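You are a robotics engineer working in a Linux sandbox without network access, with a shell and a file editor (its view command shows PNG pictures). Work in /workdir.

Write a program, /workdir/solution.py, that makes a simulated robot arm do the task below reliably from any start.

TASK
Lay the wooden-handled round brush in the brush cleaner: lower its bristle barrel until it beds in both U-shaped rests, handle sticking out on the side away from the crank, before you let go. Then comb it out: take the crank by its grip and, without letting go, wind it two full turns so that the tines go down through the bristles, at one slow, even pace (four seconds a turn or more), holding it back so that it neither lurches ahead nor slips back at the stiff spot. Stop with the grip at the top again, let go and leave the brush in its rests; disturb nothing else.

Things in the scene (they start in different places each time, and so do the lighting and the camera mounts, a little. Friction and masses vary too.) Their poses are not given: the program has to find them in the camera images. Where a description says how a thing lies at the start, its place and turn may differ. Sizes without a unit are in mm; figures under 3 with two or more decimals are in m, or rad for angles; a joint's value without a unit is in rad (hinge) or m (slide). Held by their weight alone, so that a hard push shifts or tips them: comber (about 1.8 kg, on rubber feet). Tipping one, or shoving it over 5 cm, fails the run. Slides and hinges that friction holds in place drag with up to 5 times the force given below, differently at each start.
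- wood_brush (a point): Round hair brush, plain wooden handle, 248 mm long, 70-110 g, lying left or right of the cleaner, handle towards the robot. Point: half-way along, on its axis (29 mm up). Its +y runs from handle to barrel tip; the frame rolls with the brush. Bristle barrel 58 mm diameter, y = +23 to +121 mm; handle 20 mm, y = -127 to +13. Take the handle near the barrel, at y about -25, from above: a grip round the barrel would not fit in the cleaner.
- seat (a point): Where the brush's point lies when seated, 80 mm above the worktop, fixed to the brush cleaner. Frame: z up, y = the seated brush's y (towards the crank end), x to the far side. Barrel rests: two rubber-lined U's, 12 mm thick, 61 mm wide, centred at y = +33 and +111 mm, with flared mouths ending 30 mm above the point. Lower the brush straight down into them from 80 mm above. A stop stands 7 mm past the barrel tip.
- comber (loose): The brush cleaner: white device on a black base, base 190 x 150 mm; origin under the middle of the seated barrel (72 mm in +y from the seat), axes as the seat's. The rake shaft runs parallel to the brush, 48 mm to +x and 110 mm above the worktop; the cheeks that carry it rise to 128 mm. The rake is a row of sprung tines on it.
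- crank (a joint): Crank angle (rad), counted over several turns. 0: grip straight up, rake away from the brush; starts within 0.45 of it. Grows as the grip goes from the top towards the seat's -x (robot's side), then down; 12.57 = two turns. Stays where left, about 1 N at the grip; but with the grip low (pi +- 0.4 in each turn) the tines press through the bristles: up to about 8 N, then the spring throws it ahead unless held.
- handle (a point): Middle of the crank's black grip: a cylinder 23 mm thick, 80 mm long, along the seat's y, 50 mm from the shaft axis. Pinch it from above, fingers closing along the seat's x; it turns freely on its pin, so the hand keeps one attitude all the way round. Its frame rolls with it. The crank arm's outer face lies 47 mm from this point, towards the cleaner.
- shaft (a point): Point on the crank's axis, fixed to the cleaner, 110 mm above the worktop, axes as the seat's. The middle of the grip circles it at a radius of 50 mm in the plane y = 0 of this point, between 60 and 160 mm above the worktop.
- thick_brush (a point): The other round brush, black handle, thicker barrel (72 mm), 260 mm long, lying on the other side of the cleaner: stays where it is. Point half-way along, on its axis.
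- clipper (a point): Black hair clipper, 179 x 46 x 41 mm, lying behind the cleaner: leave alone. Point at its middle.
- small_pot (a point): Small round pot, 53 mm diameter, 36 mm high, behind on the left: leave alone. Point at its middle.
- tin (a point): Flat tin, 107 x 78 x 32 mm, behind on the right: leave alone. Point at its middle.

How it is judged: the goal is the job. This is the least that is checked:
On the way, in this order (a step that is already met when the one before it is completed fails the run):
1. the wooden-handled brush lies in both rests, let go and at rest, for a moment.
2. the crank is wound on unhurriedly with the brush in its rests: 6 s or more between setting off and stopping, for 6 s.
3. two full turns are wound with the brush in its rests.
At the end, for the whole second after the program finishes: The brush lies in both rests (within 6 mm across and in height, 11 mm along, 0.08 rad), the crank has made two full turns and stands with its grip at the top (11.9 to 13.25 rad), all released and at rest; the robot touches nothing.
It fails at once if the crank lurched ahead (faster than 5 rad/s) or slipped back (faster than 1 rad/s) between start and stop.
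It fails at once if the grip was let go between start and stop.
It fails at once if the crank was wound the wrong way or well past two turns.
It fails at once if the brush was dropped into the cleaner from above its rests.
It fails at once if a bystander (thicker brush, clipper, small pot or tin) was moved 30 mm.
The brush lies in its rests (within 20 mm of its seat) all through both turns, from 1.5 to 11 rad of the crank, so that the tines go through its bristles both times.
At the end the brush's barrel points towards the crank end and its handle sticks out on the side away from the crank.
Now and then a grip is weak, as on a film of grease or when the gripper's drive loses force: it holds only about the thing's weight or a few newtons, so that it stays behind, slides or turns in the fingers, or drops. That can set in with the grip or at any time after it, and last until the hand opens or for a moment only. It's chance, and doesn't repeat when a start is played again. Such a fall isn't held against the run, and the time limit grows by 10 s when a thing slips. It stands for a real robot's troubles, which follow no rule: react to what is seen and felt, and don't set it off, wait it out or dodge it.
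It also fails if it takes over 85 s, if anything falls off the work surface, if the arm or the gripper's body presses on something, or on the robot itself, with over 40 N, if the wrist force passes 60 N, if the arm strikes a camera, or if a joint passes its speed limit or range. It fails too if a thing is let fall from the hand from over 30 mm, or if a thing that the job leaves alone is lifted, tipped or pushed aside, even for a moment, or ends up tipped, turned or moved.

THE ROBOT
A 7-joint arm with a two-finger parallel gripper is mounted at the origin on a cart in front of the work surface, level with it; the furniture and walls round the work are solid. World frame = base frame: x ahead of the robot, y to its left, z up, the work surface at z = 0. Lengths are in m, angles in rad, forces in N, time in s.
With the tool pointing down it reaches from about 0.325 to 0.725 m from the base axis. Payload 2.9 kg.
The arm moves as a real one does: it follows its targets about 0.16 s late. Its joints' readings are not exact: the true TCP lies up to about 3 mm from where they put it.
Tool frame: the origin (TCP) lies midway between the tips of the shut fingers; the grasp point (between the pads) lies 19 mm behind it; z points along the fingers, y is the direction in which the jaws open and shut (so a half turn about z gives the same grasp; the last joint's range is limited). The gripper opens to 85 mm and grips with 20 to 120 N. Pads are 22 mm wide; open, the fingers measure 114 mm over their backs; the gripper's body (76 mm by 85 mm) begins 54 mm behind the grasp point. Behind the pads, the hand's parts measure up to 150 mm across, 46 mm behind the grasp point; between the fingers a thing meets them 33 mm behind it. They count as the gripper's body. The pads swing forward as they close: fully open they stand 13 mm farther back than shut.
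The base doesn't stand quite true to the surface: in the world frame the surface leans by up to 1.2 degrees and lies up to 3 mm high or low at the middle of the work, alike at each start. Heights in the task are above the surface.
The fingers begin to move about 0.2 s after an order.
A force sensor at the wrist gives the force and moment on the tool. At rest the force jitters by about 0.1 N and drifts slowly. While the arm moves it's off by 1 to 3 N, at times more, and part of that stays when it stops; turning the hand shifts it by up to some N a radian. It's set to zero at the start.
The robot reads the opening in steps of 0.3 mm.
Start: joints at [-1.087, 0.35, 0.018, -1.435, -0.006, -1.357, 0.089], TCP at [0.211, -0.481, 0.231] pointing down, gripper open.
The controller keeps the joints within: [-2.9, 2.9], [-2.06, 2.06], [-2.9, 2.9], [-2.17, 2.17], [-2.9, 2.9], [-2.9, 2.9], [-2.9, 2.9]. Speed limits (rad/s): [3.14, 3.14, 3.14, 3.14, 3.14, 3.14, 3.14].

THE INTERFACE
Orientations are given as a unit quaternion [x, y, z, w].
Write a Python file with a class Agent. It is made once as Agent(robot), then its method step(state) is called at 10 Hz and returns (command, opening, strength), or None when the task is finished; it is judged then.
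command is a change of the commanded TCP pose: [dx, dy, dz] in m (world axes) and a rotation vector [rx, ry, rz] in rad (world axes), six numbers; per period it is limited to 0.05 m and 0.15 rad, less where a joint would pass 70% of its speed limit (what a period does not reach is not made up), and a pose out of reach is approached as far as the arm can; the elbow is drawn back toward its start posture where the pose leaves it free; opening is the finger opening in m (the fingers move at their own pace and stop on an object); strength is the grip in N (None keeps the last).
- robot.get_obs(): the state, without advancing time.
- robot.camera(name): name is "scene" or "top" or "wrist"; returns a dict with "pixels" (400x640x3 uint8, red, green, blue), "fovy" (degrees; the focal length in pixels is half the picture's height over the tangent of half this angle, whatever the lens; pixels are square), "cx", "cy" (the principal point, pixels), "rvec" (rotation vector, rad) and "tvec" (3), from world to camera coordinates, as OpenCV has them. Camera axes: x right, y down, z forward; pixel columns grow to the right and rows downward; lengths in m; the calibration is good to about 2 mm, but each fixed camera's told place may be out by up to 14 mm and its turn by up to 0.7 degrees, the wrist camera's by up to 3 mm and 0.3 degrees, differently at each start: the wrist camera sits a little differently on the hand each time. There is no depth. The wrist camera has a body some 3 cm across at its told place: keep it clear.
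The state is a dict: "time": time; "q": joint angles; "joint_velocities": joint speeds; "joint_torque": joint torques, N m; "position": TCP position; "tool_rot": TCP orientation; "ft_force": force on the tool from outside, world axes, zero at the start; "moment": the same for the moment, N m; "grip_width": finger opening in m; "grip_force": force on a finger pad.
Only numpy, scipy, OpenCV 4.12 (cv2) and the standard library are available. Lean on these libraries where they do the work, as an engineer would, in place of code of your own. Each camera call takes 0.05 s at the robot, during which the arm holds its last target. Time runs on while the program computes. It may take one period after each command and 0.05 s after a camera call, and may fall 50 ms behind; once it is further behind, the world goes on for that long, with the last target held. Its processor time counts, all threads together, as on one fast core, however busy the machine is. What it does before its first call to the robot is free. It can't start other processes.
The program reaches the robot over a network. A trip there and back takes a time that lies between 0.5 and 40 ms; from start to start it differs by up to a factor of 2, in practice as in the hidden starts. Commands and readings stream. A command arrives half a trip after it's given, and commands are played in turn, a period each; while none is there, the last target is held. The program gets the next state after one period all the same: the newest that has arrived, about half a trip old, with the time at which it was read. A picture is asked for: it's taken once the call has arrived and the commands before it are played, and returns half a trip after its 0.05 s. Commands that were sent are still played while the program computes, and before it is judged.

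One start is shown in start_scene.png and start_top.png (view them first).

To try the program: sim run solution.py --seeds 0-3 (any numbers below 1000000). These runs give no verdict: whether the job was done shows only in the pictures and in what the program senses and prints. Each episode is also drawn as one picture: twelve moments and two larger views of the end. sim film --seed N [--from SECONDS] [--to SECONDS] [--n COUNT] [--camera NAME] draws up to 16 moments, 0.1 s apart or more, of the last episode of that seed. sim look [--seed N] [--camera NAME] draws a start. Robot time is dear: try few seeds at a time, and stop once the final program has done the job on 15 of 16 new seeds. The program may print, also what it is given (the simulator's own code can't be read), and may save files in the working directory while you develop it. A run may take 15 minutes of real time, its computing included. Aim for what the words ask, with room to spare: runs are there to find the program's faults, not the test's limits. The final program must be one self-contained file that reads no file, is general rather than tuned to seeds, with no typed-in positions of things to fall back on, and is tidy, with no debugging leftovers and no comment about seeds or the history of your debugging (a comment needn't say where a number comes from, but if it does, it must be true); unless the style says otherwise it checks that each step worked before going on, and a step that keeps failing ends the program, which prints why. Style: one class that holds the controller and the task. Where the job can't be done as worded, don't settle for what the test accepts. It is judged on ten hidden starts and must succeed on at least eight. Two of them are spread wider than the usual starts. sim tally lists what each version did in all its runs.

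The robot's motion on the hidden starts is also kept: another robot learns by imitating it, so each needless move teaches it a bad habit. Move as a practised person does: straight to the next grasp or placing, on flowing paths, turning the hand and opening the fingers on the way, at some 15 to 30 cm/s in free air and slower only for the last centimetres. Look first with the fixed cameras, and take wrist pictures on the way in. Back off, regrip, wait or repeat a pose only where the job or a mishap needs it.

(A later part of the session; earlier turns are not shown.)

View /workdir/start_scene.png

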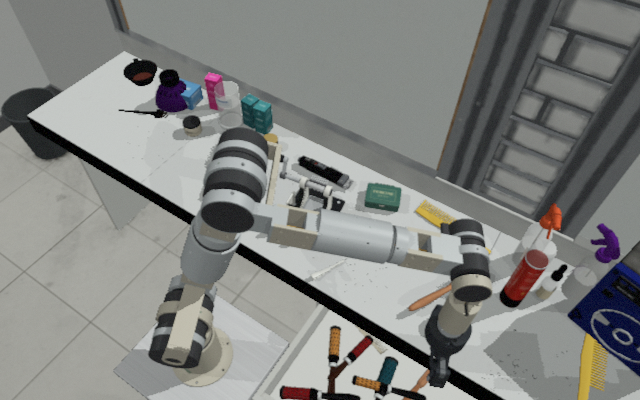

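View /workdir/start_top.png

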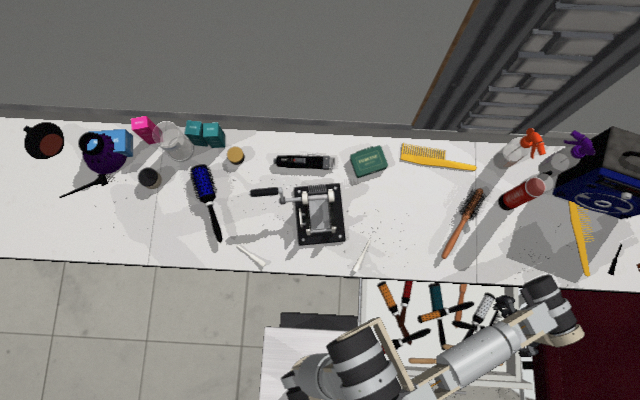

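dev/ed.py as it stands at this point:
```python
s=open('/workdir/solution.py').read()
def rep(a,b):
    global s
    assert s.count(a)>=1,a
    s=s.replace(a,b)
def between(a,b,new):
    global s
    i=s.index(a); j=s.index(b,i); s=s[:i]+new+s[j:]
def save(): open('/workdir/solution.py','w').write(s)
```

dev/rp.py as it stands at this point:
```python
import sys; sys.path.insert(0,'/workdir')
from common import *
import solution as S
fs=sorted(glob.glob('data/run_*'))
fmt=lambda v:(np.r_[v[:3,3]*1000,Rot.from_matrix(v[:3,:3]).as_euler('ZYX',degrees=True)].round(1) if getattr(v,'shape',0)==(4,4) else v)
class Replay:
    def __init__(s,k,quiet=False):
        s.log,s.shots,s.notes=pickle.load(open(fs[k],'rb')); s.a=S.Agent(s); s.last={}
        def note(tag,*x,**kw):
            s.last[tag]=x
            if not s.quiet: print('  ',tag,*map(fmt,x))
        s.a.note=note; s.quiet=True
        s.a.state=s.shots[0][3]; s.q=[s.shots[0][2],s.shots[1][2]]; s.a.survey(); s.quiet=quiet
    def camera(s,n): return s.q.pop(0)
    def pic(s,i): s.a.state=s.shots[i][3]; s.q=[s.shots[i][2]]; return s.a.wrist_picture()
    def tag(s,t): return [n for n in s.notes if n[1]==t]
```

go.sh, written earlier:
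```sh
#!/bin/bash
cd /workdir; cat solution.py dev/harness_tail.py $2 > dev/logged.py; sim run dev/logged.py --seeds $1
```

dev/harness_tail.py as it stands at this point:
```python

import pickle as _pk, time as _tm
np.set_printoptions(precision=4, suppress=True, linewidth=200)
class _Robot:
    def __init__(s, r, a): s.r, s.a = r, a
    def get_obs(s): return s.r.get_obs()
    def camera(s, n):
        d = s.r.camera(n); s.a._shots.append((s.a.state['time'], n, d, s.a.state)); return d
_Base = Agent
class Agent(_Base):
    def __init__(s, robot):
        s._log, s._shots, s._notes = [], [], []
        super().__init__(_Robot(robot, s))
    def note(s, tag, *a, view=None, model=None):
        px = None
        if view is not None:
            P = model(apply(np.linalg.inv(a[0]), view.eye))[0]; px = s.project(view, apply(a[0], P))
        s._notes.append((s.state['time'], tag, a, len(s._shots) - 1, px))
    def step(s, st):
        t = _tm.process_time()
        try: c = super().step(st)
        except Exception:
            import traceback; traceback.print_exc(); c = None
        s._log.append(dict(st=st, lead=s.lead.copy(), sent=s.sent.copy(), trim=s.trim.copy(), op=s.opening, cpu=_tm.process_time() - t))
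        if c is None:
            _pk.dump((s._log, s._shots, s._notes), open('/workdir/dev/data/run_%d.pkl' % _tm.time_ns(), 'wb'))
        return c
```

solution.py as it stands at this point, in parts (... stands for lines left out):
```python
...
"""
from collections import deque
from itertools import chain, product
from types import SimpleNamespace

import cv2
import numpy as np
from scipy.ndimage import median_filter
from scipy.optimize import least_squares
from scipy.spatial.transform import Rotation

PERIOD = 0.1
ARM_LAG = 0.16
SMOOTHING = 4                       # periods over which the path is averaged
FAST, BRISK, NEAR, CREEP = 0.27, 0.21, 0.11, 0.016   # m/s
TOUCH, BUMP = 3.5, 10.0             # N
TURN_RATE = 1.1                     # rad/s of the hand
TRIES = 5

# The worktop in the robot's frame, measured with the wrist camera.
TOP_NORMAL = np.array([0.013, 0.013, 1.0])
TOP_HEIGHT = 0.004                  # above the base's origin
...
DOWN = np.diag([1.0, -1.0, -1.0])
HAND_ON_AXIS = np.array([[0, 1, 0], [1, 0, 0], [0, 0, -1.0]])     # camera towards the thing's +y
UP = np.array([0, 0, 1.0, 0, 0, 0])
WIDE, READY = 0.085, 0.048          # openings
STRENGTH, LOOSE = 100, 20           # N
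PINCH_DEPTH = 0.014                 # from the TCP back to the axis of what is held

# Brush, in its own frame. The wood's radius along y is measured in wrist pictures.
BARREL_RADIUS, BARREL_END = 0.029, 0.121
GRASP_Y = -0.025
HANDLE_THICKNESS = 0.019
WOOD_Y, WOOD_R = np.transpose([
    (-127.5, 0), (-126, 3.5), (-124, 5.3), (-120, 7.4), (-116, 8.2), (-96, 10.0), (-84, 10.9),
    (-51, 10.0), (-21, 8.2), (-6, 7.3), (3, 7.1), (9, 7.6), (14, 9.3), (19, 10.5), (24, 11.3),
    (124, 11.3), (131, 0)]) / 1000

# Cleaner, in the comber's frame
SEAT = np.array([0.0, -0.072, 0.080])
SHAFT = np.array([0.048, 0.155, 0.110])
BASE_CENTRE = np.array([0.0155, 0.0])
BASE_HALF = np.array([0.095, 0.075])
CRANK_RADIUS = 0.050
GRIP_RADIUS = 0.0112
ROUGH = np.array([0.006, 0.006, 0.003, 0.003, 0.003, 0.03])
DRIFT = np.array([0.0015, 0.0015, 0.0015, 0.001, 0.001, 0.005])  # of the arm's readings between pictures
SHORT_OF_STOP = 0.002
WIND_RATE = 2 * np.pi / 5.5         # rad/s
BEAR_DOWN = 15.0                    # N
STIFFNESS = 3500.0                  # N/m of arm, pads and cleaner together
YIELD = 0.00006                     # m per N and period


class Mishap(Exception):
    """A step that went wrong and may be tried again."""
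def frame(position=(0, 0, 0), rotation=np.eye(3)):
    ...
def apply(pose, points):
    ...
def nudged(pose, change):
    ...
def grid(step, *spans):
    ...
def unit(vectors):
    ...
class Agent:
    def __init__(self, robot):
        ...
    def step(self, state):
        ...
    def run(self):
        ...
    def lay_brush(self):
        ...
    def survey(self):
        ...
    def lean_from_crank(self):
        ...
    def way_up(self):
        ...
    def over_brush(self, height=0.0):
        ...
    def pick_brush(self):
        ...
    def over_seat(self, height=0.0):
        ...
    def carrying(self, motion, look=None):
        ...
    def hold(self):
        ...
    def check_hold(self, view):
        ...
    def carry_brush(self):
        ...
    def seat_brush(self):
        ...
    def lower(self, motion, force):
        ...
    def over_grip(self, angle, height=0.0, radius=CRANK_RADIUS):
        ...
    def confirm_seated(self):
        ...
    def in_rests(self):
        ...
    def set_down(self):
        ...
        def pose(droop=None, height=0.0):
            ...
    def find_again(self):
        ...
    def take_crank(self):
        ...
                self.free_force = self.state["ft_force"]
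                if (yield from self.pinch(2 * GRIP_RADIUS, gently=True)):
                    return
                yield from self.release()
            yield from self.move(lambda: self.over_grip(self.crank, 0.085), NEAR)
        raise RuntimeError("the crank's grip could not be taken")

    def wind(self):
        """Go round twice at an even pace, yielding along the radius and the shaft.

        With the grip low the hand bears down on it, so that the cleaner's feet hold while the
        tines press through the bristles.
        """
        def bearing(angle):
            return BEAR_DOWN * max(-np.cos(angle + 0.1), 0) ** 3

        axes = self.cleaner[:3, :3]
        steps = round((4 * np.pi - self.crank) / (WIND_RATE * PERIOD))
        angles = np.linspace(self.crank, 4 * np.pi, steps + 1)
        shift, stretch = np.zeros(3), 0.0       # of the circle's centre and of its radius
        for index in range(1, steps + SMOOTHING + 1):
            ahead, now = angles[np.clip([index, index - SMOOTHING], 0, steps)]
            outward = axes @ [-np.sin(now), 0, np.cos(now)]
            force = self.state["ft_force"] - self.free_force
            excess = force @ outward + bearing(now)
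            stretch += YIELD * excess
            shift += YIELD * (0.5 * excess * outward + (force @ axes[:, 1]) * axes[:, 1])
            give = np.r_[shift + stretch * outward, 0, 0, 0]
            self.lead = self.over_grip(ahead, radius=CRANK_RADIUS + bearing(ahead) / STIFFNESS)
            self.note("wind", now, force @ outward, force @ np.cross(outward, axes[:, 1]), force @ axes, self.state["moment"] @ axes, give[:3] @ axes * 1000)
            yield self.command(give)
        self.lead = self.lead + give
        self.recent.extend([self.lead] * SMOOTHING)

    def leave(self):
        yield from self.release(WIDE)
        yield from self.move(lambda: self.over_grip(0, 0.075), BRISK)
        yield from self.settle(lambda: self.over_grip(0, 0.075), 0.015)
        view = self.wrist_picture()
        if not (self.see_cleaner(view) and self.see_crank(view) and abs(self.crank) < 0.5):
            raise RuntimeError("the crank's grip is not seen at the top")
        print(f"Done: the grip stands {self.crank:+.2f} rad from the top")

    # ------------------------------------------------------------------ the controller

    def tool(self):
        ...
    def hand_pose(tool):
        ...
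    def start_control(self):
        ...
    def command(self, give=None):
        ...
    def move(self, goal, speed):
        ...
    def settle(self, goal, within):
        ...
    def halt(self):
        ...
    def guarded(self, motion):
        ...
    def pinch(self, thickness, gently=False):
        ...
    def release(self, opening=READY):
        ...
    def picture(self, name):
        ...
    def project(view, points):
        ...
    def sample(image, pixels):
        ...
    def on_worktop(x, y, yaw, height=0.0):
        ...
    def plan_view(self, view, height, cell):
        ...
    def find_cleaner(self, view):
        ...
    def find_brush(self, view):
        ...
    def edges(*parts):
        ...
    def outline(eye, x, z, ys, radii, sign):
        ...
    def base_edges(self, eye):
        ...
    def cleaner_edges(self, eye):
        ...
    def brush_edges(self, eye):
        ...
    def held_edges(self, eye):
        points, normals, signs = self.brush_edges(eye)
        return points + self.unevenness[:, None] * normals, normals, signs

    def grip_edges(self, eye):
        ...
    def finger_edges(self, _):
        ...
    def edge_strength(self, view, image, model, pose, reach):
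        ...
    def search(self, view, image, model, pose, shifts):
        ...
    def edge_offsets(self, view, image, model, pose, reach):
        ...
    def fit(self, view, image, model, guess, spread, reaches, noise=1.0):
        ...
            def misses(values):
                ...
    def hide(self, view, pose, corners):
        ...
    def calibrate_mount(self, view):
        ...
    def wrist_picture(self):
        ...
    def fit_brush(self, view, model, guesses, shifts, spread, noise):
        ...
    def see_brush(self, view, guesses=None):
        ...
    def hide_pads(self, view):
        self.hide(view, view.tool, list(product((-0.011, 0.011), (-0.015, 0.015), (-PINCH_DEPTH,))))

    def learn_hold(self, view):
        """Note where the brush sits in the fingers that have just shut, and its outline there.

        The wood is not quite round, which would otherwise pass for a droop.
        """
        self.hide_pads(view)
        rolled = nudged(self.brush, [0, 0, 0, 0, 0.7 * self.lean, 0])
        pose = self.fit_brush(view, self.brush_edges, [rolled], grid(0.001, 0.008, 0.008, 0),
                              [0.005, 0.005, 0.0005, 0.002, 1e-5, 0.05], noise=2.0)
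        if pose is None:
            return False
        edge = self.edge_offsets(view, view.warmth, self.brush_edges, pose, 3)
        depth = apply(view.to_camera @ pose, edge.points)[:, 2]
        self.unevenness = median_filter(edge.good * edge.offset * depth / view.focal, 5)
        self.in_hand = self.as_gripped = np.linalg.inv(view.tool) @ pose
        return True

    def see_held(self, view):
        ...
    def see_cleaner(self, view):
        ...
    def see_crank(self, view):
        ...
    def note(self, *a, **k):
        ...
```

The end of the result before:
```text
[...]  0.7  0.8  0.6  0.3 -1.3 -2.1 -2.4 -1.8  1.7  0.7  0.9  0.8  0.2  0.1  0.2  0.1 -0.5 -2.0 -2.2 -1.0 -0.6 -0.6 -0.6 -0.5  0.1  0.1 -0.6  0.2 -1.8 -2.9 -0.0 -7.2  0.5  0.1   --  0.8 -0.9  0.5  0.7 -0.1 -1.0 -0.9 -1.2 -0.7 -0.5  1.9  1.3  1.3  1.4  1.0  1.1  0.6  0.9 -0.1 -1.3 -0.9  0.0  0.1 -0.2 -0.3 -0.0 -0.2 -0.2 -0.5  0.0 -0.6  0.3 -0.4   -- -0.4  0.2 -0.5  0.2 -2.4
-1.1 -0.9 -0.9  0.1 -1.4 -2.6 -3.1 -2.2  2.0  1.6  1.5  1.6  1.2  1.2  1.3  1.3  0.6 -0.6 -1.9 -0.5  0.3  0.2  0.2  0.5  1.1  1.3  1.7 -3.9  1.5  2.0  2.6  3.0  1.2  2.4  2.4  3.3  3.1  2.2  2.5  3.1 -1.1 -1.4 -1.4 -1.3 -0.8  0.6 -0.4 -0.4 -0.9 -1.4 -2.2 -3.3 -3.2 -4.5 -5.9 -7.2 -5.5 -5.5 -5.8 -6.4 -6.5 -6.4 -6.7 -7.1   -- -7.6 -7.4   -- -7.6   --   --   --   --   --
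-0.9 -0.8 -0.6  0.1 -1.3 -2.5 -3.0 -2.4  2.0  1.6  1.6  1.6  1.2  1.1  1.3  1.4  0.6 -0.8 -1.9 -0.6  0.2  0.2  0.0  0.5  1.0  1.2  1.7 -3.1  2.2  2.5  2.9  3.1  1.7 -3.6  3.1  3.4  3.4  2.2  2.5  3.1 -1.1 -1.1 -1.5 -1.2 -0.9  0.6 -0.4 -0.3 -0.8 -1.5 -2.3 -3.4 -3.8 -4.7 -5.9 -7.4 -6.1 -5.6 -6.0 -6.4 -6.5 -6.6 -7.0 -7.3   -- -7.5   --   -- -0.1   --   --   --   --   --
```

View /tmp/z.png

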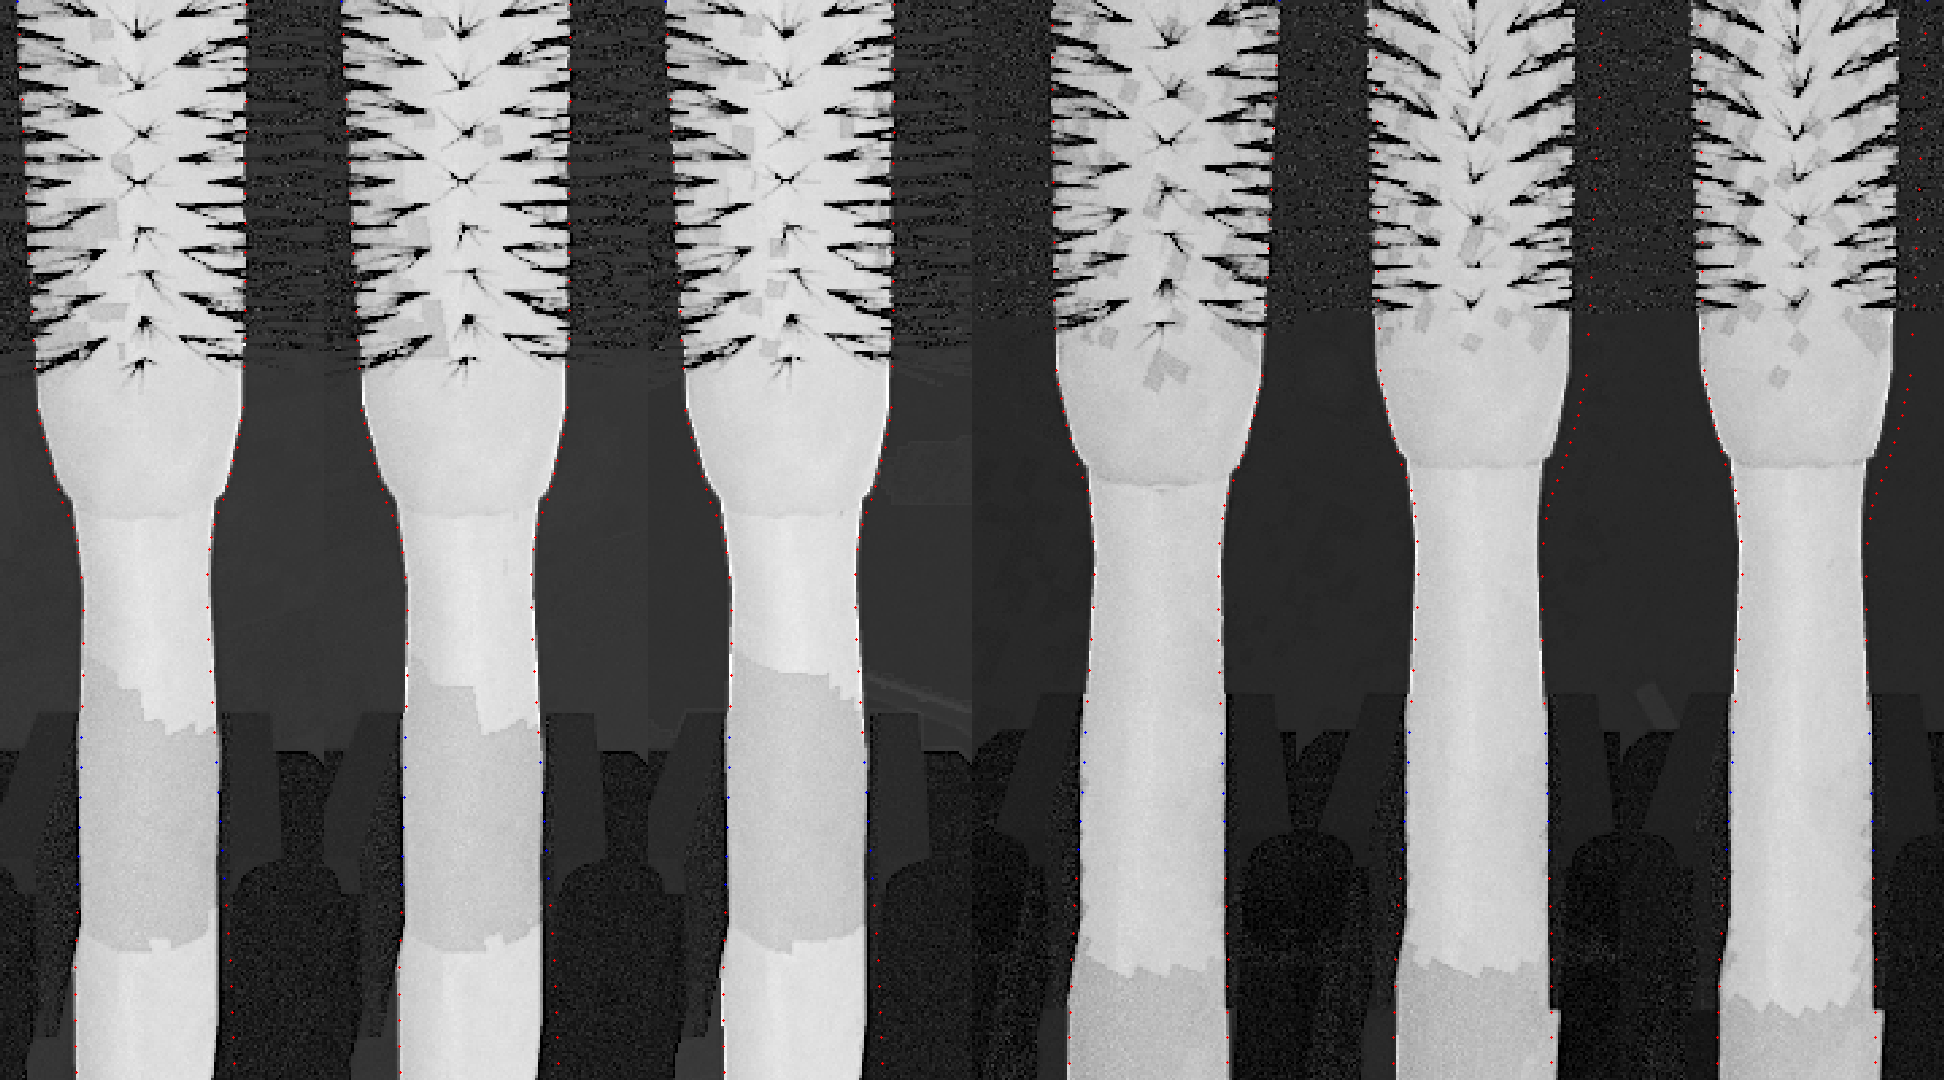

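```bash
cd /workdir/dev; python3 - <<'E'
from ed import *
rep('''        return points + self.unevenness[:, None] * normals, normals, signs
''','''        kept = np.isfinite(self.unevenness)
        return (points + self.unevenness[:, None] * normals)[kept], normals[kept], signs[kept]
''')
rep("view.warmth, self.brush_edges, pose, 3)","view.warmth, self.brush_edges, pose, 7)")
rep("        self.unevenness = median_filter(edge.good * edge.offset * depth / view.focal, 5)\n",'''        hidden = edge.shown & ~(edge.good & (abs(edge.offset) < 2))     # by bristles or a finger
        self.unevenness = np.where(hidden, np.nan, edge.shown * edge.offset * depth / view.focal)
''')
rep("from scipy.ndimage import median_filter\n","")
rep("(-21, 8.2), (-6, 7.3), (3, 7.1), (9, 7.6), (14, 9.3), (19, 10.5), (24, 11.3),","(-21, 8.4), (-6, 7.5), (3, 7.3), (12, 8.0), (14, 9.1), (19, 10.3), (24, 11.3),")
rep("(-0.015, 0.015), (-PINCH_DEPTH,))","(-0.015, 0.015), (-PINCH_DEPTH, -0.025))")
save()
E
cat > off9.py <<'E'
from rp import *
for k in range(6,len(fs)):
    r=Replay(k,True); a=r.a; n=r.tag('brush'); a.brush=n[2][2][0]; a.lean=r.tag('lean')[0][2][0] if r.tag('lean') else 0
    print(k,a.learn_hold(r.pic(5)),fmt(a.in_hand),r.last['brush'][1:3])
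    o=[]
    for i in range(6,len(r.shots)):
        if r.shots[i][3]['grip_width']>.02: break
        a.see_held(r.pic(i)); d=fmt(np.linalg.inv(a.as_gripped)@r.last['brush'][3]); o.append('%.1f,%.1f,%.1f(%d/%d)'%(d[1],d[2],d[5],*r.last['brush'][1:3]))
    print('    ',*o)
E
python3 off9.py | sed 's/np.int64//g'; python3 show.py -2 w 3;  python3 show.py -4 w 3
```

```text
6 True [  25.6   -0.1  -18.8   91.1    0.1 -179.8] ((60), (68))
     0.0,-0.2,-0.9(58/60) 0.1,-0.0,-1.5(58/60) -0.0,-0.7,-0.4(58/60) -0.2,-0.6,-0.7(53/60) -0.3,-0.5,-0.9(52/60) -0.0,-0.3,-0.7(58/60)
7 True [  28.2    0.   -18.3   90.3   -0.2 -179.9] ((56), (68))
     0.1,-0.2,-0.2(52/53) -0.1,-0.1,-0.5(53/53) -0.0,-0.3,-0.2(53/53) -0.2,0.1,0.0(52/53) 0.2,-0.1,-0.5(50/54) 0.3,0.1,-0.6(49/54) 0.2,-0.1,-0.6(52/53)
8 True [  28.1    0.2  -18.5   90.9    0.1 -179.7] ((56), (67))
     0.0,-0.3,-0.9(58/58) -0.1,-0.8,-0.0(56/57) -0.0,-0.5,-0.2(57/57) -0.0,-0.6,0.1(56/57) 0.0,-0.4,-0.1(57/58) 0.0,-0.4,-0.2(56/57)
9 True [  27.3   -0.   -17.2   90.3   -0.2 -179.8] ((61), (71))
     -0.1,-0.4,-1.4(55/59) -0.6,-1.0,-1.9(52/59) -0.4,-1.0,-2.0(52/59) 0.2,-0.3,-1.4(55/58) -0.5,-1.3,-1.1(54/59) -0.1,-0.8,-0.7(54/59) -0.1,-0.7,-0.7(53/59)
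10 True [  25.8   -0.   -15.    90.7   -0.  -179.9] ((62), (72))
     -0.0,-0.5,-0.7(58/59) -0.0,-0.5,-0.4(58/59) 0.0,-0.3,-0.4(57/58) 0.1,0.4,-1.5(57/58) 0.2,0.2,-1.3(57/58) 0.1,-0.2,-0.8(57/58) 0.2,0.1,-1.0(58/58)
11 True [  28.8    0.7  -14.6   91.9   -0.2 -179.8] ((58), (70))
     0.0,-0.4,-1.0(60/62) 0.1,-0.3,-1.4(59/62) -0.2,-0.0,-1.5(54/60) 0.2,-0.5,-0.0(59/61) 0.2,-0.4,0.1(59/61) 0.2,-0.3,0.1(59/61)
12 True [  28.7    0.7  -15.    91.8   -0.2 -179.8] ((60), (72))
     -0.8,-6.1,-5.2(56/65) -0.9,-6.2,-6.4(60/66) -1.1,-6.3,-7.0(58/66) -1.2,-5.7,-6.9(60/65) -2.0,-6.5,-7.2(55/65) -2.0,-6.3,-7.2(55/65) -1.8,-6.2,-7.1(56/65)
13 True [  27.1    0.   -13.2   90.2   -0.1 -180. ] ((59), (71))
     -0.1,-0.7,-0.1(59/61) -0.1,-0.8,-0.1(58/61) -0.1,-0.8,0.0(59/61) -0.1,-0.9,0.1(59/61)
15.00 th-0.45 rad  4.1 tan -0.2 [1.9 0.6 3.6] [ 0.1 -0.3  0. ] [0.2 0.  0.3] [581.7 228.9 134.1] w20.2 f98
15.30 th-0.45 rad 10.0 tan -1.8 [5.9 0.8 8.2] [ 0.1 -1.   0. ] [0.9 0.2 1.8] [581.  228.9 134. ] w20.2 f98
15.60 th-0.11 rad  7.3 tan -2.1 [ 2.8 -0.2  7. ] [-0.  -0.4  0. ] [0.8 0.2 4.2] [568.  226.2 138.4] w20.2 f98
15.90 th0.24 rad  0.9 tan -1.5 [ 1.3 -0.6  1.2] [-0.2 -0.2  0. ] [-0.4  0.1  5.2] [549.8 222.3 138.5] w20.2 f98
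16.20 th0.58 rad -5.1 tan -1.8 [ 4.3 -1.5 -3.3] [-0.2 -0.6  0.3] [-0.9 -0.1  3.6] [533.6 219.5 134.3] w20.2 f98
16.50 th0.92 rad  0.3 tan -1.8 [ 0.9 -2.3  1.6] [-0.4 -0.1  0.4] [-1.2 -0.4  2.7] [520.7 216.6 123.7] w20.2 f99
16.80 th1.26 rad  2.5 tan -1.5 [-1.9 -2.4  2.2] [-0.5  0.4  0.3] [-2.1 -0.8  2.1] [511.8 214.5 108.5] w20.2 f99
17.10 th1.61 rad  2.8 tan -1.4 [-2.8 -2.4  1.3] [-0.4  0.5  0.2] [-3.  -1.3  1.2] [509.3 214.   92.4] w20.2 f99
17.40 th1.95 rad  0.2 tan -1.1 [-0.5 -1.7  1. ] [-0.4  0.2  0.2] [-3.3 -1.6 -0.1] [512.  214.3  73. ] w20.2 f99
17.70 th2.29 rad -9.2 tan -1.3 [6.1 1.4 7. ] [ 0.1 -1.   0.1] [-2.3 -1.6 -0.9] [520.6 215.9  56.7] w20.2 f99
18.00 th2.63 rad-12.9 tan -1.4 [ 5.1 -0.2 11.9] [-0.1 -0.9  0.2] [-1.1 -1.5 -1.2] [534.7 218.8  44.9] w20.2 f100
18.30 th2.98 rad-14.1 tan -7.3 [-4.9 -1.4 15.1] [-0.8  0.9 -0. ] [-0.2 -1.5 -1.6] [546.5 223.6  36.7] w20.2 f100
18.60 th3.32 rad-15.1 tan -0.1 [-2.8 -0.4 14.8] [-0.5  0.5  0. ] [ 0.8 -1.6 -1.2] [566.2 227.3  36.8] w20.2 f100
18.90 th3.66 rad-12.7 tan -0.5 [-6.7 -2.4 10.8] [-0.7  1.2  0. ] [ 1.2 -1.9  0.1] [580.2 229.6  42.3] w20.2 f100
19.20 th4.00 rad  1.8 tan -1.7 [ 0.2 -0.1 -2.5] [-0.  -0.  -0.2] [ 2.2 -1.9  0.2] [595.7 231.2  53.6] w20.2 f98
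19.50 th4.35 rad  0.4 tan -1.6 [-0.2  1.2 -1.6] [ 0.2  0.  -0.4] [ 3.1 -1.7  0.7] [607.  233.6  70.5] w20.2 f98
19.80 th4.69 rad  0.3 tan -2.2 [ 0.2  1.2 -2.2] [ 0.2  0.  -0.5] [ 3.3 -1.5  1.6] [610.2 234.3  83.5] w20.2 f98
20.10 th5.03 rad -1.0 tan -2.1 [-0.3  1.2 -2.3] [ 0.3  0.1 -0.5] [ 3.1 -1.2  2.6] [608.4 234.2 104.4] w20.2 f99
20.40 th5.37 rad -5.5 tan -2.0 [-3.2  0.2 -4.9] [ 0.2  0.6 -0.7] [ 1.6 -1.1  2.7] [602.2 232.7 122.5] w20.2 f98
20.70 th5.72 rad -2.9 tan -1.7 [-0.1  1.8 -3.4] [ 0.4  0.1 -0.6] [ 0.5 -0.9  2.3] [588.3 230.  133.9] w20.2 f99
21.00 th6.06 rad -3.9 tan -1.5 [ 0.6  1.8 -4.1] [ 0.4 -0.1 -0.3] [-0.1 -0.5  1.5] [572.3 226.8 139.8] w20.2 f98
21.30 th6.40 rad -4.2 tan -1.8 [ 2.3  1.9 -3.9] [ 0.4 -0.3 -0. ] [-0.2 -0.2  0.3] [555.2 223.7 140. ] w20.2 f98
21.60 th6.74 rad -0.7 tan -1.8 [1.9 1.9 0.1] [ 0.3 -0.2  0. ] [ 0.1  0.2 -0.2] [539.3 220.7 134.9] w20.2 f98
21.90 th7.09 rad  1.2 tan -1.5 [0.2 0.5 1.9] [0.1 0.1 0. ] [0.  0.4 0.1] [525.4 217.7 124.5] w20.2 f99
22.20 th7.43 rad  0.2 tan -1.5 [ 0.5 -0.4  1.5] [-0.1  0.   0. ] [0.  0.4 0.3] [515.9 215.6 110.5] w20.2 f99
22.50 th7.77 rad  1.0 tan -1.2 [-0.9 -0.3  1.3] [-0.1  0.2 -0. ] [-0.1  0.4  0.4] [512.3 214.7  97.8] w20.2 f99
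22.80 th8.11 rad  0.3 tan -0.9 [-0.5  0.   0.8] [-0.1  0.2 -0. ] [-0.4  0.3  0.4] [513.  214.6  78.3] w20.2 f99
23.10 th8.46 rad -7.5 tan -1.2 [5.4 0.5 5.2] [ 0.  -1.   0.1] [-0.3  0.3  0.5] [519.6 215.7  61.6] w20.2 f99
23.40 th8.80 rad -9.6 tan -1.3 [4.5 0.7 8.5] [ 0.1 -0.8  0. ] [-0.1  0.4  0.8] [530.9 217.8  49.2] w20.2 f99
23.70 th9.14 rad-12.9 tan -6.4 [-2.6  0.2 14.2] [-0.3  0.4  0. ] [-0.4  0.5  0.4] [543.8 221.5  40.5] w20.2 f100
24.00 th9.48 rad-13.9 tan -3.3 [-4.1 -1.3 13.6] [-0.5  0.8  0. ] [-0.4  0.3  0.2] [558.8 224.9  36.9] w20.2 f100
24.30 th9.83 rad-11.6 tan  1.6 [-3.  -0.5 11.4] [-0.3  0.5  0. ] [-0.4  0.2  0.3] [576.7 227.6  41.4] w20.2 f100
24.60 th10.17 rad  0.3 tan -1.4 [-0.8 -1.9 -1.2] [-0.2  0.1  0.1] [-0.  -0.1 -0.1] [589.6 230.3  49.4] w20.2 f99
24.90 th10.51 rad  1.4 tan -0.5 [ 1.  -0.7 -1.2] [-0.2 -0.1  0.1] [ 0.8 -0.3 -0.4] [602.8 233.3  64.7] w20.2 f98
25.20 th10.85 rad  1.0 tan -1.2 [ 0.8  0.  -1.3] [-0.  -0.2  0. ] [ 1.2 -0.4 -0.1] [608.1 234.5  78.8] w20.2 f99
25.50 th11.20 rad  2.5 tan -1.4 [ 2.7  1.3 -0.8] [ 0.2 -0.5  0.1] [ 1.9 -0.2  0.4] [608.7 234.8  96.4] w20.2 f98
25.80 th11.54 rad -4.4 tan -0.5 [-3.6 -0.8 -2.7] [-0.1  0.7  0. ] [ 1.6 -0.2  0.8] [602.5 233.7 115.3] w20.2 f98
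26.10 th11.88 rad -2.2 tan -1.4 [-0.3  0.5 -2.6] [ 0.1  0.1 -0.1] [ 0.8 -0.1  0.7] [592.9 231.4 128.5] w20.2 f98
26.40 th12.22 rad -0.3 tan -1.5 [ 1.3  0.5 -0.8] [ 0.1 -0.2 -0.2] [ 0.3 -0.   0.6] [578.  228.5 136.9] w20.2 f98
26.70 th12.57 rad -1.8 tan -1.5 [ 1.5  0.2 -1.8] [ 0.1 -0.2 -0.2] [0.  0.1 0.3] [564.2 225.8 139.7] w20.2 f98
11.76 th0.07 rad  4.2 tan -3.1 [2.7 0.7 4.5] [ 0.1 -0.5 -0. ] [-0.   0.   0.4] [623.6 107.2 139.2] w20.2 f98
12.06 th0.07 rad  8.8 tan -3.5 [2.8 0.5 9. ] [ 0.  -0.4 -0. ] [-0.1  0.1  1.8] [622.7 107.3 138.8] w20.2 f98
12.36 th0.42 rad  6.9 tan -3.6 [ 0.4 -0.9  7.8] [-0.1 -0.1 -0.1] [-1.3  0.   3.8] [609.3 107.8 135.7] w20.2 f98
12.66 th0.76 rad -4.3 tan -3.7 [ 5.6 -1.1 -0.6] [-0.1 -0.9 -0. ] [-2.1 -0.1  3.3] [593.8 108.2 127.1] w20.2 f98
12.96 th1.11 rad -4.0 tan -2.7 [ 4.8 -1.1  0.6] [-0.1 -0.8  0.1] [-1.7 -0.3  2. ] [582.5 108.5 115.6] w20.2 f98
13.26 th1.45 rad -0.2 tan -3.3 [ 0.6 -1.8  3.2] [-0.3 -0.1  0.2] [-1.3 -0.5  1.3] [577.4 108.6 102.5] w20.2 f98
13.56 th1.79 rad  0.7 tan -2.9 [-1.4 -2.6  2.7] [-0.5  0.3  0.2] [-1.4 -0.9  0.7] [576.3 108.4  81.8] w20.2 f98
13.86 th2.14 rad -4.8 tan -2.3 [ 2.8 -1.2  4.5] [-0.1 -0.5  0.2] [-1.3 -1.3  0.1] [582.8 107.8  63.2] w20.2 f98
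14.16 th2.48 rad -8.0 tan -2.8 [ 2.7 -1.8  8.1] [-0.3 -0.5  0.2] [-0.9 -1.6 -0.4] [594.3 107.3  50.1] w20.2 f99
14.46 th2.82 rad-12.5 tan -8.7 [-4.4 -0.8 14.6] [-0.4  0.7  0.1] [-0.5 -1.8 -0.9] [608.3 107.7  40.6] w20.2 f100
14.76 th3.17 rad-14.6 tan -7.0 [-7.4 -2.2 14.4] [-0.8  1.3 -0. ] [ 0.2 -2.1 -1.2] [623.4 108.   35.8] w20.2 f100
15.06 th3.51 rad-13.8 tan -0.4 [-5.4 -1.7 12.7] [-0.6  1.   0.1] [ 0.7 -2.4 -0.6] [642.3 106.7  39.7] w20.2 f99
15.36 th3.86 rad -4.9 tan -2.6 [-5.2 -2.2  2. ] [-0.5  1.   0. ] [ 0.8 -2.8  0.3] [654.8 104.7  47.3] w20.2 f98
15.66 th4.20 rad  2.1 tan -3.2 [ 0.2 -0.2 -3.8] [ 0. -0. -0.] [ 1.9 -3.   0.1] [669.5 104.2  62.5] w20.2 f98
15.96 th4.54 rad  0.0 tan -3.3 [-0.5  0.6 -3.2] [ 0.2  0.1 -0.2] [ 2.3 -2.9  0.7] [676.6 104.   79.7] w20.2 f98
16.26 th4.89 rad -0.4 tan -3.6 [ 0.3  1.  -3.6] [ 0.2 -0.  -0.3] [ 2.3 -2.8  1.4] [677.3 104.1  93.7] w20.2 f98
16.56 th5.23 rad -5.3 tan -3.1 [-3.1  0.4 -5.3] [ 0.4  0.6 -0.4] [ 1.3 -2.4  1.7] [672.8 102.8 115.5] w20.2 f98
16.86 th5.58 rad -2.0 tan -3.5 [ 1.4  2.9 -3.8] [ 0.7 -0.2 -0.3] [ 0.4 -2.1  1.4] [663.4 102.5 129.5] w20.2 f98
17.16 th5.92 rad -1.2 tan -3.5 [ 2.8  4.3 -2.4] [ 0.9 -0.5 -0.3] [-0.  -1.4  1.2] [646.6 104.7 138. ] w20.2 f98
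17.46 th6.26 rad -3.0 tan -3.3 [ 3.2  3.9 -3.1] [ 0.8 -0.5 -0.1] [-0.3 -0.7  0.5] [629.5 105.9 140.8] w20.2 f98
17.76 th6.61 rad -0.2 tan -3.2 [3.1 3.2 0.9] [ 0.7 -0.5  0. ] [-0.2 -0.1  0.1] [613.  107.  138.6] w20.2 f99
18.06 th6.95 rad  6.4 tan -3.8 [-1.   1.8  7.3] [0.4 0.2 0.1] [-1.   0.3  1.2] [597.1 107.6 131.3] w20.2 f99
18.36 th7.29 rad  3.8 tan -3.2 [-1.5  0.6  4.7] [0.1 0.3 0.2] [-2.   0.6  1.6] [583.8 107.9 118.6] w20.2 f99
18.66 th7.64 rad  4.3 tan -3.1 [-3.5 -1.1  3.9] [-0.2  0.6  0.2] [-3.3  0.4  1.4] [576.7 107.9 103.6] w20.2 f99
18.96 th7.98 rad  4.4 tan -3.1 [-4.8 -1.8  2.5] [-0.3  0.8  0.3] [-4.5  0.1  0.5] [574.8 107.7  88.5] w20.2 f99
19.26 th8.33 rad -0.3 tan -2.5 [-0.9 -1.2  2.4] [-0.2  0.2  0.4] [-5.  -0.2 -0.8] [579.  107.3  69.2] w20.2 f99
19.56 th8.67 rad -9.3 tan -2.7 [ 4.4 -2.1  8.6] [-0.3 -0.8  0.3] [-3.9 -0.4 -1.4] [589.3 106.7  53.4] w20.2 f100
19.86 th9.01 rad-11.5 tan -3.1 [ 1.8  0.4 11.8] [-0.1 -0.3  0.3] [-3.  -0.4 -2. ] [604.9 106.3  42.4] w20.2 f100
20.16 th9.36 rad-15.0 tan -8.9 [-7.8 -2.  15.6] [-0.8  1.4 -0. ] [-1.9 -0.7 -2.5] [616.9 108.   35.4] w20.2 f100
20.46 th9.70 rad-14.6 tan -1.4 [-5.4 -1.2 13.7] [-0.6  1.   0.1] [-0.9 -0.9 -2. ] [637.  106.7  37.5] w20.2 f100
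20.76 th10.05 rad-10.9 tan -1.6 [-7.6 -1.9  7.9] [-0.1  1.4 -0. ] [-0.6 -1.3 -0.5] [651.1 103.9  44.4] w20.2 f100
21.06 th10.39 rad  4.0 tan -4.0 [ 1.  -1.8 -5.6] [-0.3 -0.1 -0.1] [ 0.7 -1.7 -0.5] [665.5 103.2  56.8] w20.2 f98
21.36 th10.73 rad  2.3 tan -3.4 [ 1.3 -0.9 -3.8] [-0.1 -0.2 -0.3] [ 2.  -1.9  0.1] [675.8 102.9  75.3] w20.2 f98
21.66 th11.08 rad  1.7 tan -4.6 [ 2.   0.8 -4.5] [ 0.2 -0.3 -0.4] [ 2.4 -1.9  1.3] [677.6 103.   88.1] w20.2 f98
21.96 th11.42 rad -2.1 tan -4.2 [-0.2  1.6 -4.7] [ 0.3  0.1 -0.4] [ 2.  -1.6  2.5] [673.6 103.6 109.3] w20.2 f98
22.26 th11.76 rad -5.9 tan -3.9 [-1.6  0.5 -6.9] [ 0.3  0.3 -0.5] [ 0.1 -1.6  2.5] [665.9 102.1 126.6] w20.2 f98
22.56 th12.11 rad -4.7 tan -3.7 [ 1.2 -0.3 -5.9] [ 0.2 -0.1 -0.3] [-1.2 -1.6  1.9] [650.6 103.9 136.6] w20.2 f98
22.86 th12.45 rad -5.4 tan -3.1 [ 2.5  0.4 -5.7] [ 0.2 -0.4  0. ] [-2.  -1.5  0.7] [634.1 105.5 141. ] w20.2 f98
```

```bash
cd /workdir/dev; python3 - <<'E'
from ed import *
between("    def wind(self)","    def leave",'''    def wind(self):
        """Go round twice at an even pace, yielding along the radius and the shaft.

        The hand leans on the grip where that does not turn the crank: lightly at the top, and
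        firmly at the bottom, so that the cleaner's feet hold while the tines are in the bristles.
        """
        def outward_push(angle):
            return BEAR_DOWN * max(-np.cos(angle + 0.1), 0) ** 3 - LEAN_ON * max(np.cos(angle), 0) ** 2

        axes = self.cleaner[:3, :3]
        steps = round((4 * np.pi - self.crank) / (WIND_RATE * PERIOD))
        angles = np.linspace(self.crank, 4 * np.pi, steps + 1)
        shift, stretch = np.zeros(3), 0.0       # of the circle's centre and of its radius
        for index in range(1, steps + SMOOTHING + 1):
            force = self.state["ft_force"] - self.free_force
            if self.state["grip_width"] < GRIP_RADIUS:
                raise RuntimeError("the crank's grip slipped out of the fingers")
            if np.linalg.norm(force) > JAMMED:
                raise RuntimeError("the crank is jammed")
            ahead, now = angles[np.clip([index, index - SMOOTHING], 0, steps)]
            outward = axes @ [-np.sin(now), 0, np.cos(now)]
            excess = np.clip(force @ outward + outward_push(now), -6, 6)
            gain = YIELD * min(index * PERIOD, 1)       # the joints stick as they set off
            stretch = np.clip(stretch + gain * excess, -0.003, 0.003)
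            shift += gain * (0.5 * excess * outward + (force @ axes[:, 1]) * axes[:, 1])
            give = np.r_[shift + stretch * outward, 0, 0, 0]
            self.lead = self.over_grip(ahead, radius=CRANK_RADIUS + max(outward_push(ahead), 0) / STIFFNESS)
            self.note("wind", now, force @ outward, force @ np.cross(outward, axes[:, 1]), force @ axes, self.state["moment"] @ axes, give[:3] @ axes * 1000)
            yield self.command(give)
        self.lead = self.lead + give
        self.recent.extend([self.lead] * SMOOTHING)

''')
rep("BEAR_DOWN = 15.0                    # N","BEAR_DOWN, LEAN_ON = 15.0, 4.0      # N")
rep("TOUCH, BUMP = 3.5, 10.0            ","TOUCH, BUMP, JAMMED = 3.5, 10.0, 35.0")
save()
E
cat > mkinj.sh <<'E'
#!/bin/bash
# mode opening, delay after grip, duration (0 = until hand opens)
cat > /workdir/dev/inj.py <<X

_Logged = Agent
class Agent(_Logged):
    _t0 = None; _over = False
    def step(s, st):
        c = super().step(st)
        if c is None: return c
        if s._t0 is None and s.in_hand is not None: s._t0 = st['time']
        if s._t0 is not None and not s._over and st['time'] >= s._t0 + $2:
            if c[1] > 0.02 or ($3 and st['time'] > s._t0 + $2 + $3): s._over = True
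            else: c = (c[0], $1, c[2])
        if s._notes and s._notes[-1][1] == 'wind' and $4:
            _pk.dump((s._log, s._shots, s._notes), open('/workdir/dev/data/run_%d.pkl' % _tm.time_ns(), 'wb')); return None
        return c
X
E
chmod +x mkinj.sh; ./mkinj.sh 0.0197 0.9 0 1; ./go.sh 7,8 dev/inj.py; ./mkinj.sh 0.03 1.0 0.3 1; ./go.sh 9,10 dev/inj.py; python3 summ.py 4
```

```text
seed 7: ran (23.59 s, 0.06 s of it while the program computed)
  peaks (forces smoothed over 0.04 s; joint_speed as a share of its limit): {'wrist_N': 8.17, 'joint_speed': 0.58}
  printed:
    6.6 s: the brush shifted in the fingers
seed 8: ran (20.12 s, 0.05 s of it while the program computed)
  peaks (forces smoothed over 0.04 s; joint_speed as a share of its limit): {'wrist_N': 7.25, 'joint_speed': 0.32}
  printed:
    4.5 s: the brush shifted in the fingers
seed 7 drawn, picture: /workdir/pics/film_19_7.png
seed 8 drawn, picture: /workdir/pics/film_19_8.png
2 run
seed 9: ran (22.62 s, 0.38 s of it while the program computed)
  peaks (forces smoothed over 0.04 s; joint_speed as a share of its limit): {'wrist_N': 6.36, 'joint_speed': 0.55}
  printed:
    7.1 s: the brush shifted in the fingers
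    7.5 s: the brush slipped out of the fingers
seed 10: ran (27.71 s, 0.88 s of it while the program computed)
  peaks (forces smoothed over 0.04 s; joint_speed as a share of its limit): {'wrist_N': 8.17, 'joint_speed': 0.64}
  printed:
    7.0 s: the brush shifted in the fingers
    7.5 s: the brush slipped out of the fingers
    12.5 s: the fingers did not get hold of the brush
seed 9 drawn, picture: /workdir/pics/film_21_9.png
seed 10 drawn, picture: /workdir/pics/film_21_10.png
2 run
== run -4 T 22.3 maxcpu [74, 113, 229]
 match 0.34 mount [-0.1906 -0.6335  0.2799] 33 40
  brush 138/141 134/141 126/135 57/70 59/60 57/60 55/62 33/66 27/65 44/72 57/89 42/108 66/93 68/96 59/96 57/98 58/98 68/105 59/105 58/105 55/105 23/64 64/83 68/95 45/107 62/96 58/97 62/98 58/98 57/98 63/105 58/105 98/104 122/124 135/137 59/71 50/53 50/53 53/53 51/54 52/53 50/53 54/54 158/172
  cleaner 0/0 29/29 41/41 0/0 38/38 121/146 68/87 31/49 47/68 64/74 105/133 83/102 50/74
  crank 46/48 42/48
  brush at [460.2 243.5  23.8 -95.9  -0.8  -0.7]  in-hand z [-15.5, -15.1, -14.8, -8.4, -0.1, -2.5, 5.6, 4.1, 13.8, 4.4, 3.9, 4.7]
  cleaner first/before/after [546.9 -61.4  -2.4  -8.4   0.6  -0.8] [566.7 -51.9  -4.5  -9.1   0.6  -0.6] [566.4 -52.3  -5.   -9.2   0.6  -0.7]
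  seat [array([-0. , -0.5, -0.1])] seated [array([-0.4, -2.6, -0. ,  0.3,  0. ,  0.1])] crank [-0.178, -0.175]
  drag -0.2 peaks [(-0.18, -0.2, 3.9), (-0.18, -0.2, 3.9)] tanmax -0.2 rad 4.0..4.0 Fz 3.9..3.9 Mz 0.01 give [0. 0. 0.]
  weak [5.0, 6.3, 6.5, 6.6, 6.8, 6.9, 7.1, 7.2, 7.4, 7.6, 7.7, 7.9, 8.0, 8.2, 8.3, 8.5, 8.6, 8.8, 8.9, 9.2, 9.2, 9.3, 9.4, 9.6, 9.7, 9.8, 9.8, 9.9, 10.1, 10.2, 10.2, 10.3, 10.4, 10.6, 10.7, 10.8, 13.3, 22.2]
== run -3 T 18.8 maxcpu [109, 118, 240]
 match 0.37 mount [-0.343   0.3011  0.4827] 30 40
  brush 105/127 137/141 123/139 60/68 55/58 54/58 50/61 57/65 34/72 24/48 21/82 70/96 40/107 64/96 63/97 60/99 66/98 65/99 56/99 91/100 122/129 131/137 57/72 53/59 56/59 53/59 56/59 54/59 54/59 54/59 162/165
  cleaner 0/0 0/4 20/20 0/0 0/5 28/29 13/15 40/45 49/61 60/74 92/130 73/103 49/74
  crank 46/48 43/48
  brush at [ 404.8 -407.    32.6 -110.8   -1.    -0.4]  in-hand z [-15.6, -15.6, -15.2, -13.6, -4.9, 2.1, 4.4, 33.5, 3.8, 12.1, 4.0, 3.8]
  cleaner first/before/after [ 493.1 -121.7   -0.7    3.1    0.8   -0.7] [ 506.9 -106.7   -3.6    2.8    0.6   -0.3] [ 506.4 -107.4   -4.2    2.7    0.6   -0.4]
  seat [array([-0.1,  0.7,  1.3])] seated [array([-0.7, -0.8,  0.1, -0. ,  0.2, -0. ])] crank [-0.252, -0.245]
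  drag 0.4 peaks [(-0.24, 0.4, 2.2), (-0.24, 0.4, 2.2)] tanmax 0.4 rad 2.2..2.2 Fz 2.2..2.2 Mz 0.01 give [0. 0. 0.]
  weak [2.9, 4.3, 4.5, 4.7, 4.8, 5.0, 5.1, 5.3, 5.5, 5.7, 5.8, 5.9, 6.0, 6.1, 6.2, 6.3, 6.4, 6.5, 6.6, 6.7, 6.8, 6.9, 7.0, 7.1, 7.2, 7.3, 7.4, 9.9, 18.7]
== run -2 T 26.4 maxcpu [211, 649, 786]
 match 0.30 mount [-1.4336  0.635   2.8135] 28 40
  brush 136/141 135/139 124/139 59/68 58/61 62/71 13/73 12/70 9/84 25/105 13/114 13/70 12/65 15/76 15/98 27/119 81/161 80/165 104/165 118/165 124/172 135/172 129/165 129/165 119/165 72/172 135/165 54/172 127/165 118/165 77/149 29/70 168/172 168/172 152/172 161/172 162/172 154/172 143/172 146/172 124/172 72/172 85/172 81/172 155/163 144/153 130/135 62/72 60/63 62/63 51/62 62/63 58/63 62/63 158/172
  cleaner 0/0 64/81 96/123 39/42 82/133 70/108 35/51 54/65 49/66 97/135 69/99 48/75
  crank 44/48 42/48
  brush at [499.3 378.   21.2 -96.   -0.8  -0.6]  in-hand z [-16.1, -15.9, 5.8, 8.4, -11.4, -7.5, 10.9, 4.1, 5.8, -6.4, 8.8, 37.0]
  cleaner first/before/after [ 397.4 -105.5    0.1  -11.4    0.6   -0.9] [420.2 -95.   -1.9 -11.5   0.7  -0.6] [419.6 -95.4  -2.5 -11.5   0.7  -0.6]
  seat [array([-0.3, -0. , -0.7])] seated [array([-38.9, 300.1, -30.6, -73.4,   0. ,   8.3]), array([-44.4, 285.7, -48.1, -74.9,  -0.1,  -0.8]), array([-0.5, -1.7,  0.1, -0. , -0.1,  0.1])] crank [-0.232, -0.228]
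  drag -0.6 peaks [(-0.23, -0.6, 4.4), (-0.23, -0.6, 4.4)] tanmax -0.6 rad 4.6..4.6 Fz 4.4..4.4 Mz 0.00 give [0. 0. 0.]
  weak [5.6, 11.9, 17.6, 26.3]
== run -1 T 21.3 maxcpu [114, 151, 636]
 match 0.33 mount [ 1.7746 -0.6062  0.4601] 34 40
  brush 101/161 112/148 115/139 58/69 59/60 65/68 6/69 13/62 22/66 8/91 7/104 15/66 10/54 18/73 14/83 14/97 142/172 138/172 124/172 130/172 116/172 122/172 108/172 115/172 107/172 85/172 64/172 82/172 101/172 110/157 120/133 52/71 56/61 56/61 57/61 57/61 54/62 56/61 56/61 55/61 153/165
  cleaner 0/0 0/0 0/0 0/0 60/71 82/129 72/92 36/42 54/63 56/72 105/132 74/101 51/71
  crank 43/48 36/48
  brush at [ 490.6  397.    20.7 -112.5   -1.    -0.3]  in-hand z [-16.1, -15.7, 5.1, 3.5, 0.4, 9.4, 21.7, 20.3, 5.6, 1.3, 6.9, 44.6]
  cleaner first/before/after [ 582.5 -122.6   -2.3    8.6    0.8   -0.6] [ 604.  -105.7   -4.5    8.5    0.5   -0.1] [ 603.3 -106.5   -5.     8.5    0.5   -0.2]
  seat [array([-0.3,  0. , -1.6])] seated [array([ -53.9,  491.6,  -51.3, -104.4,   -0. ,   -0.7]), array([-0.4, -2.1, -0.8,  0. ,  0.3,  0.1])] crank [0.186, 0.184]
  drag -0.4 peaks [(0.18, -0.4, 4.1), (0.18, -0.4, 4.1)] tanmax -0.4 rad 4.1..4.1 Fz 4.1..4.1 Mz 0.00 give [0. 0. 0.]
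  weak [5.7, 7.4, 11.7, 21.2]
```

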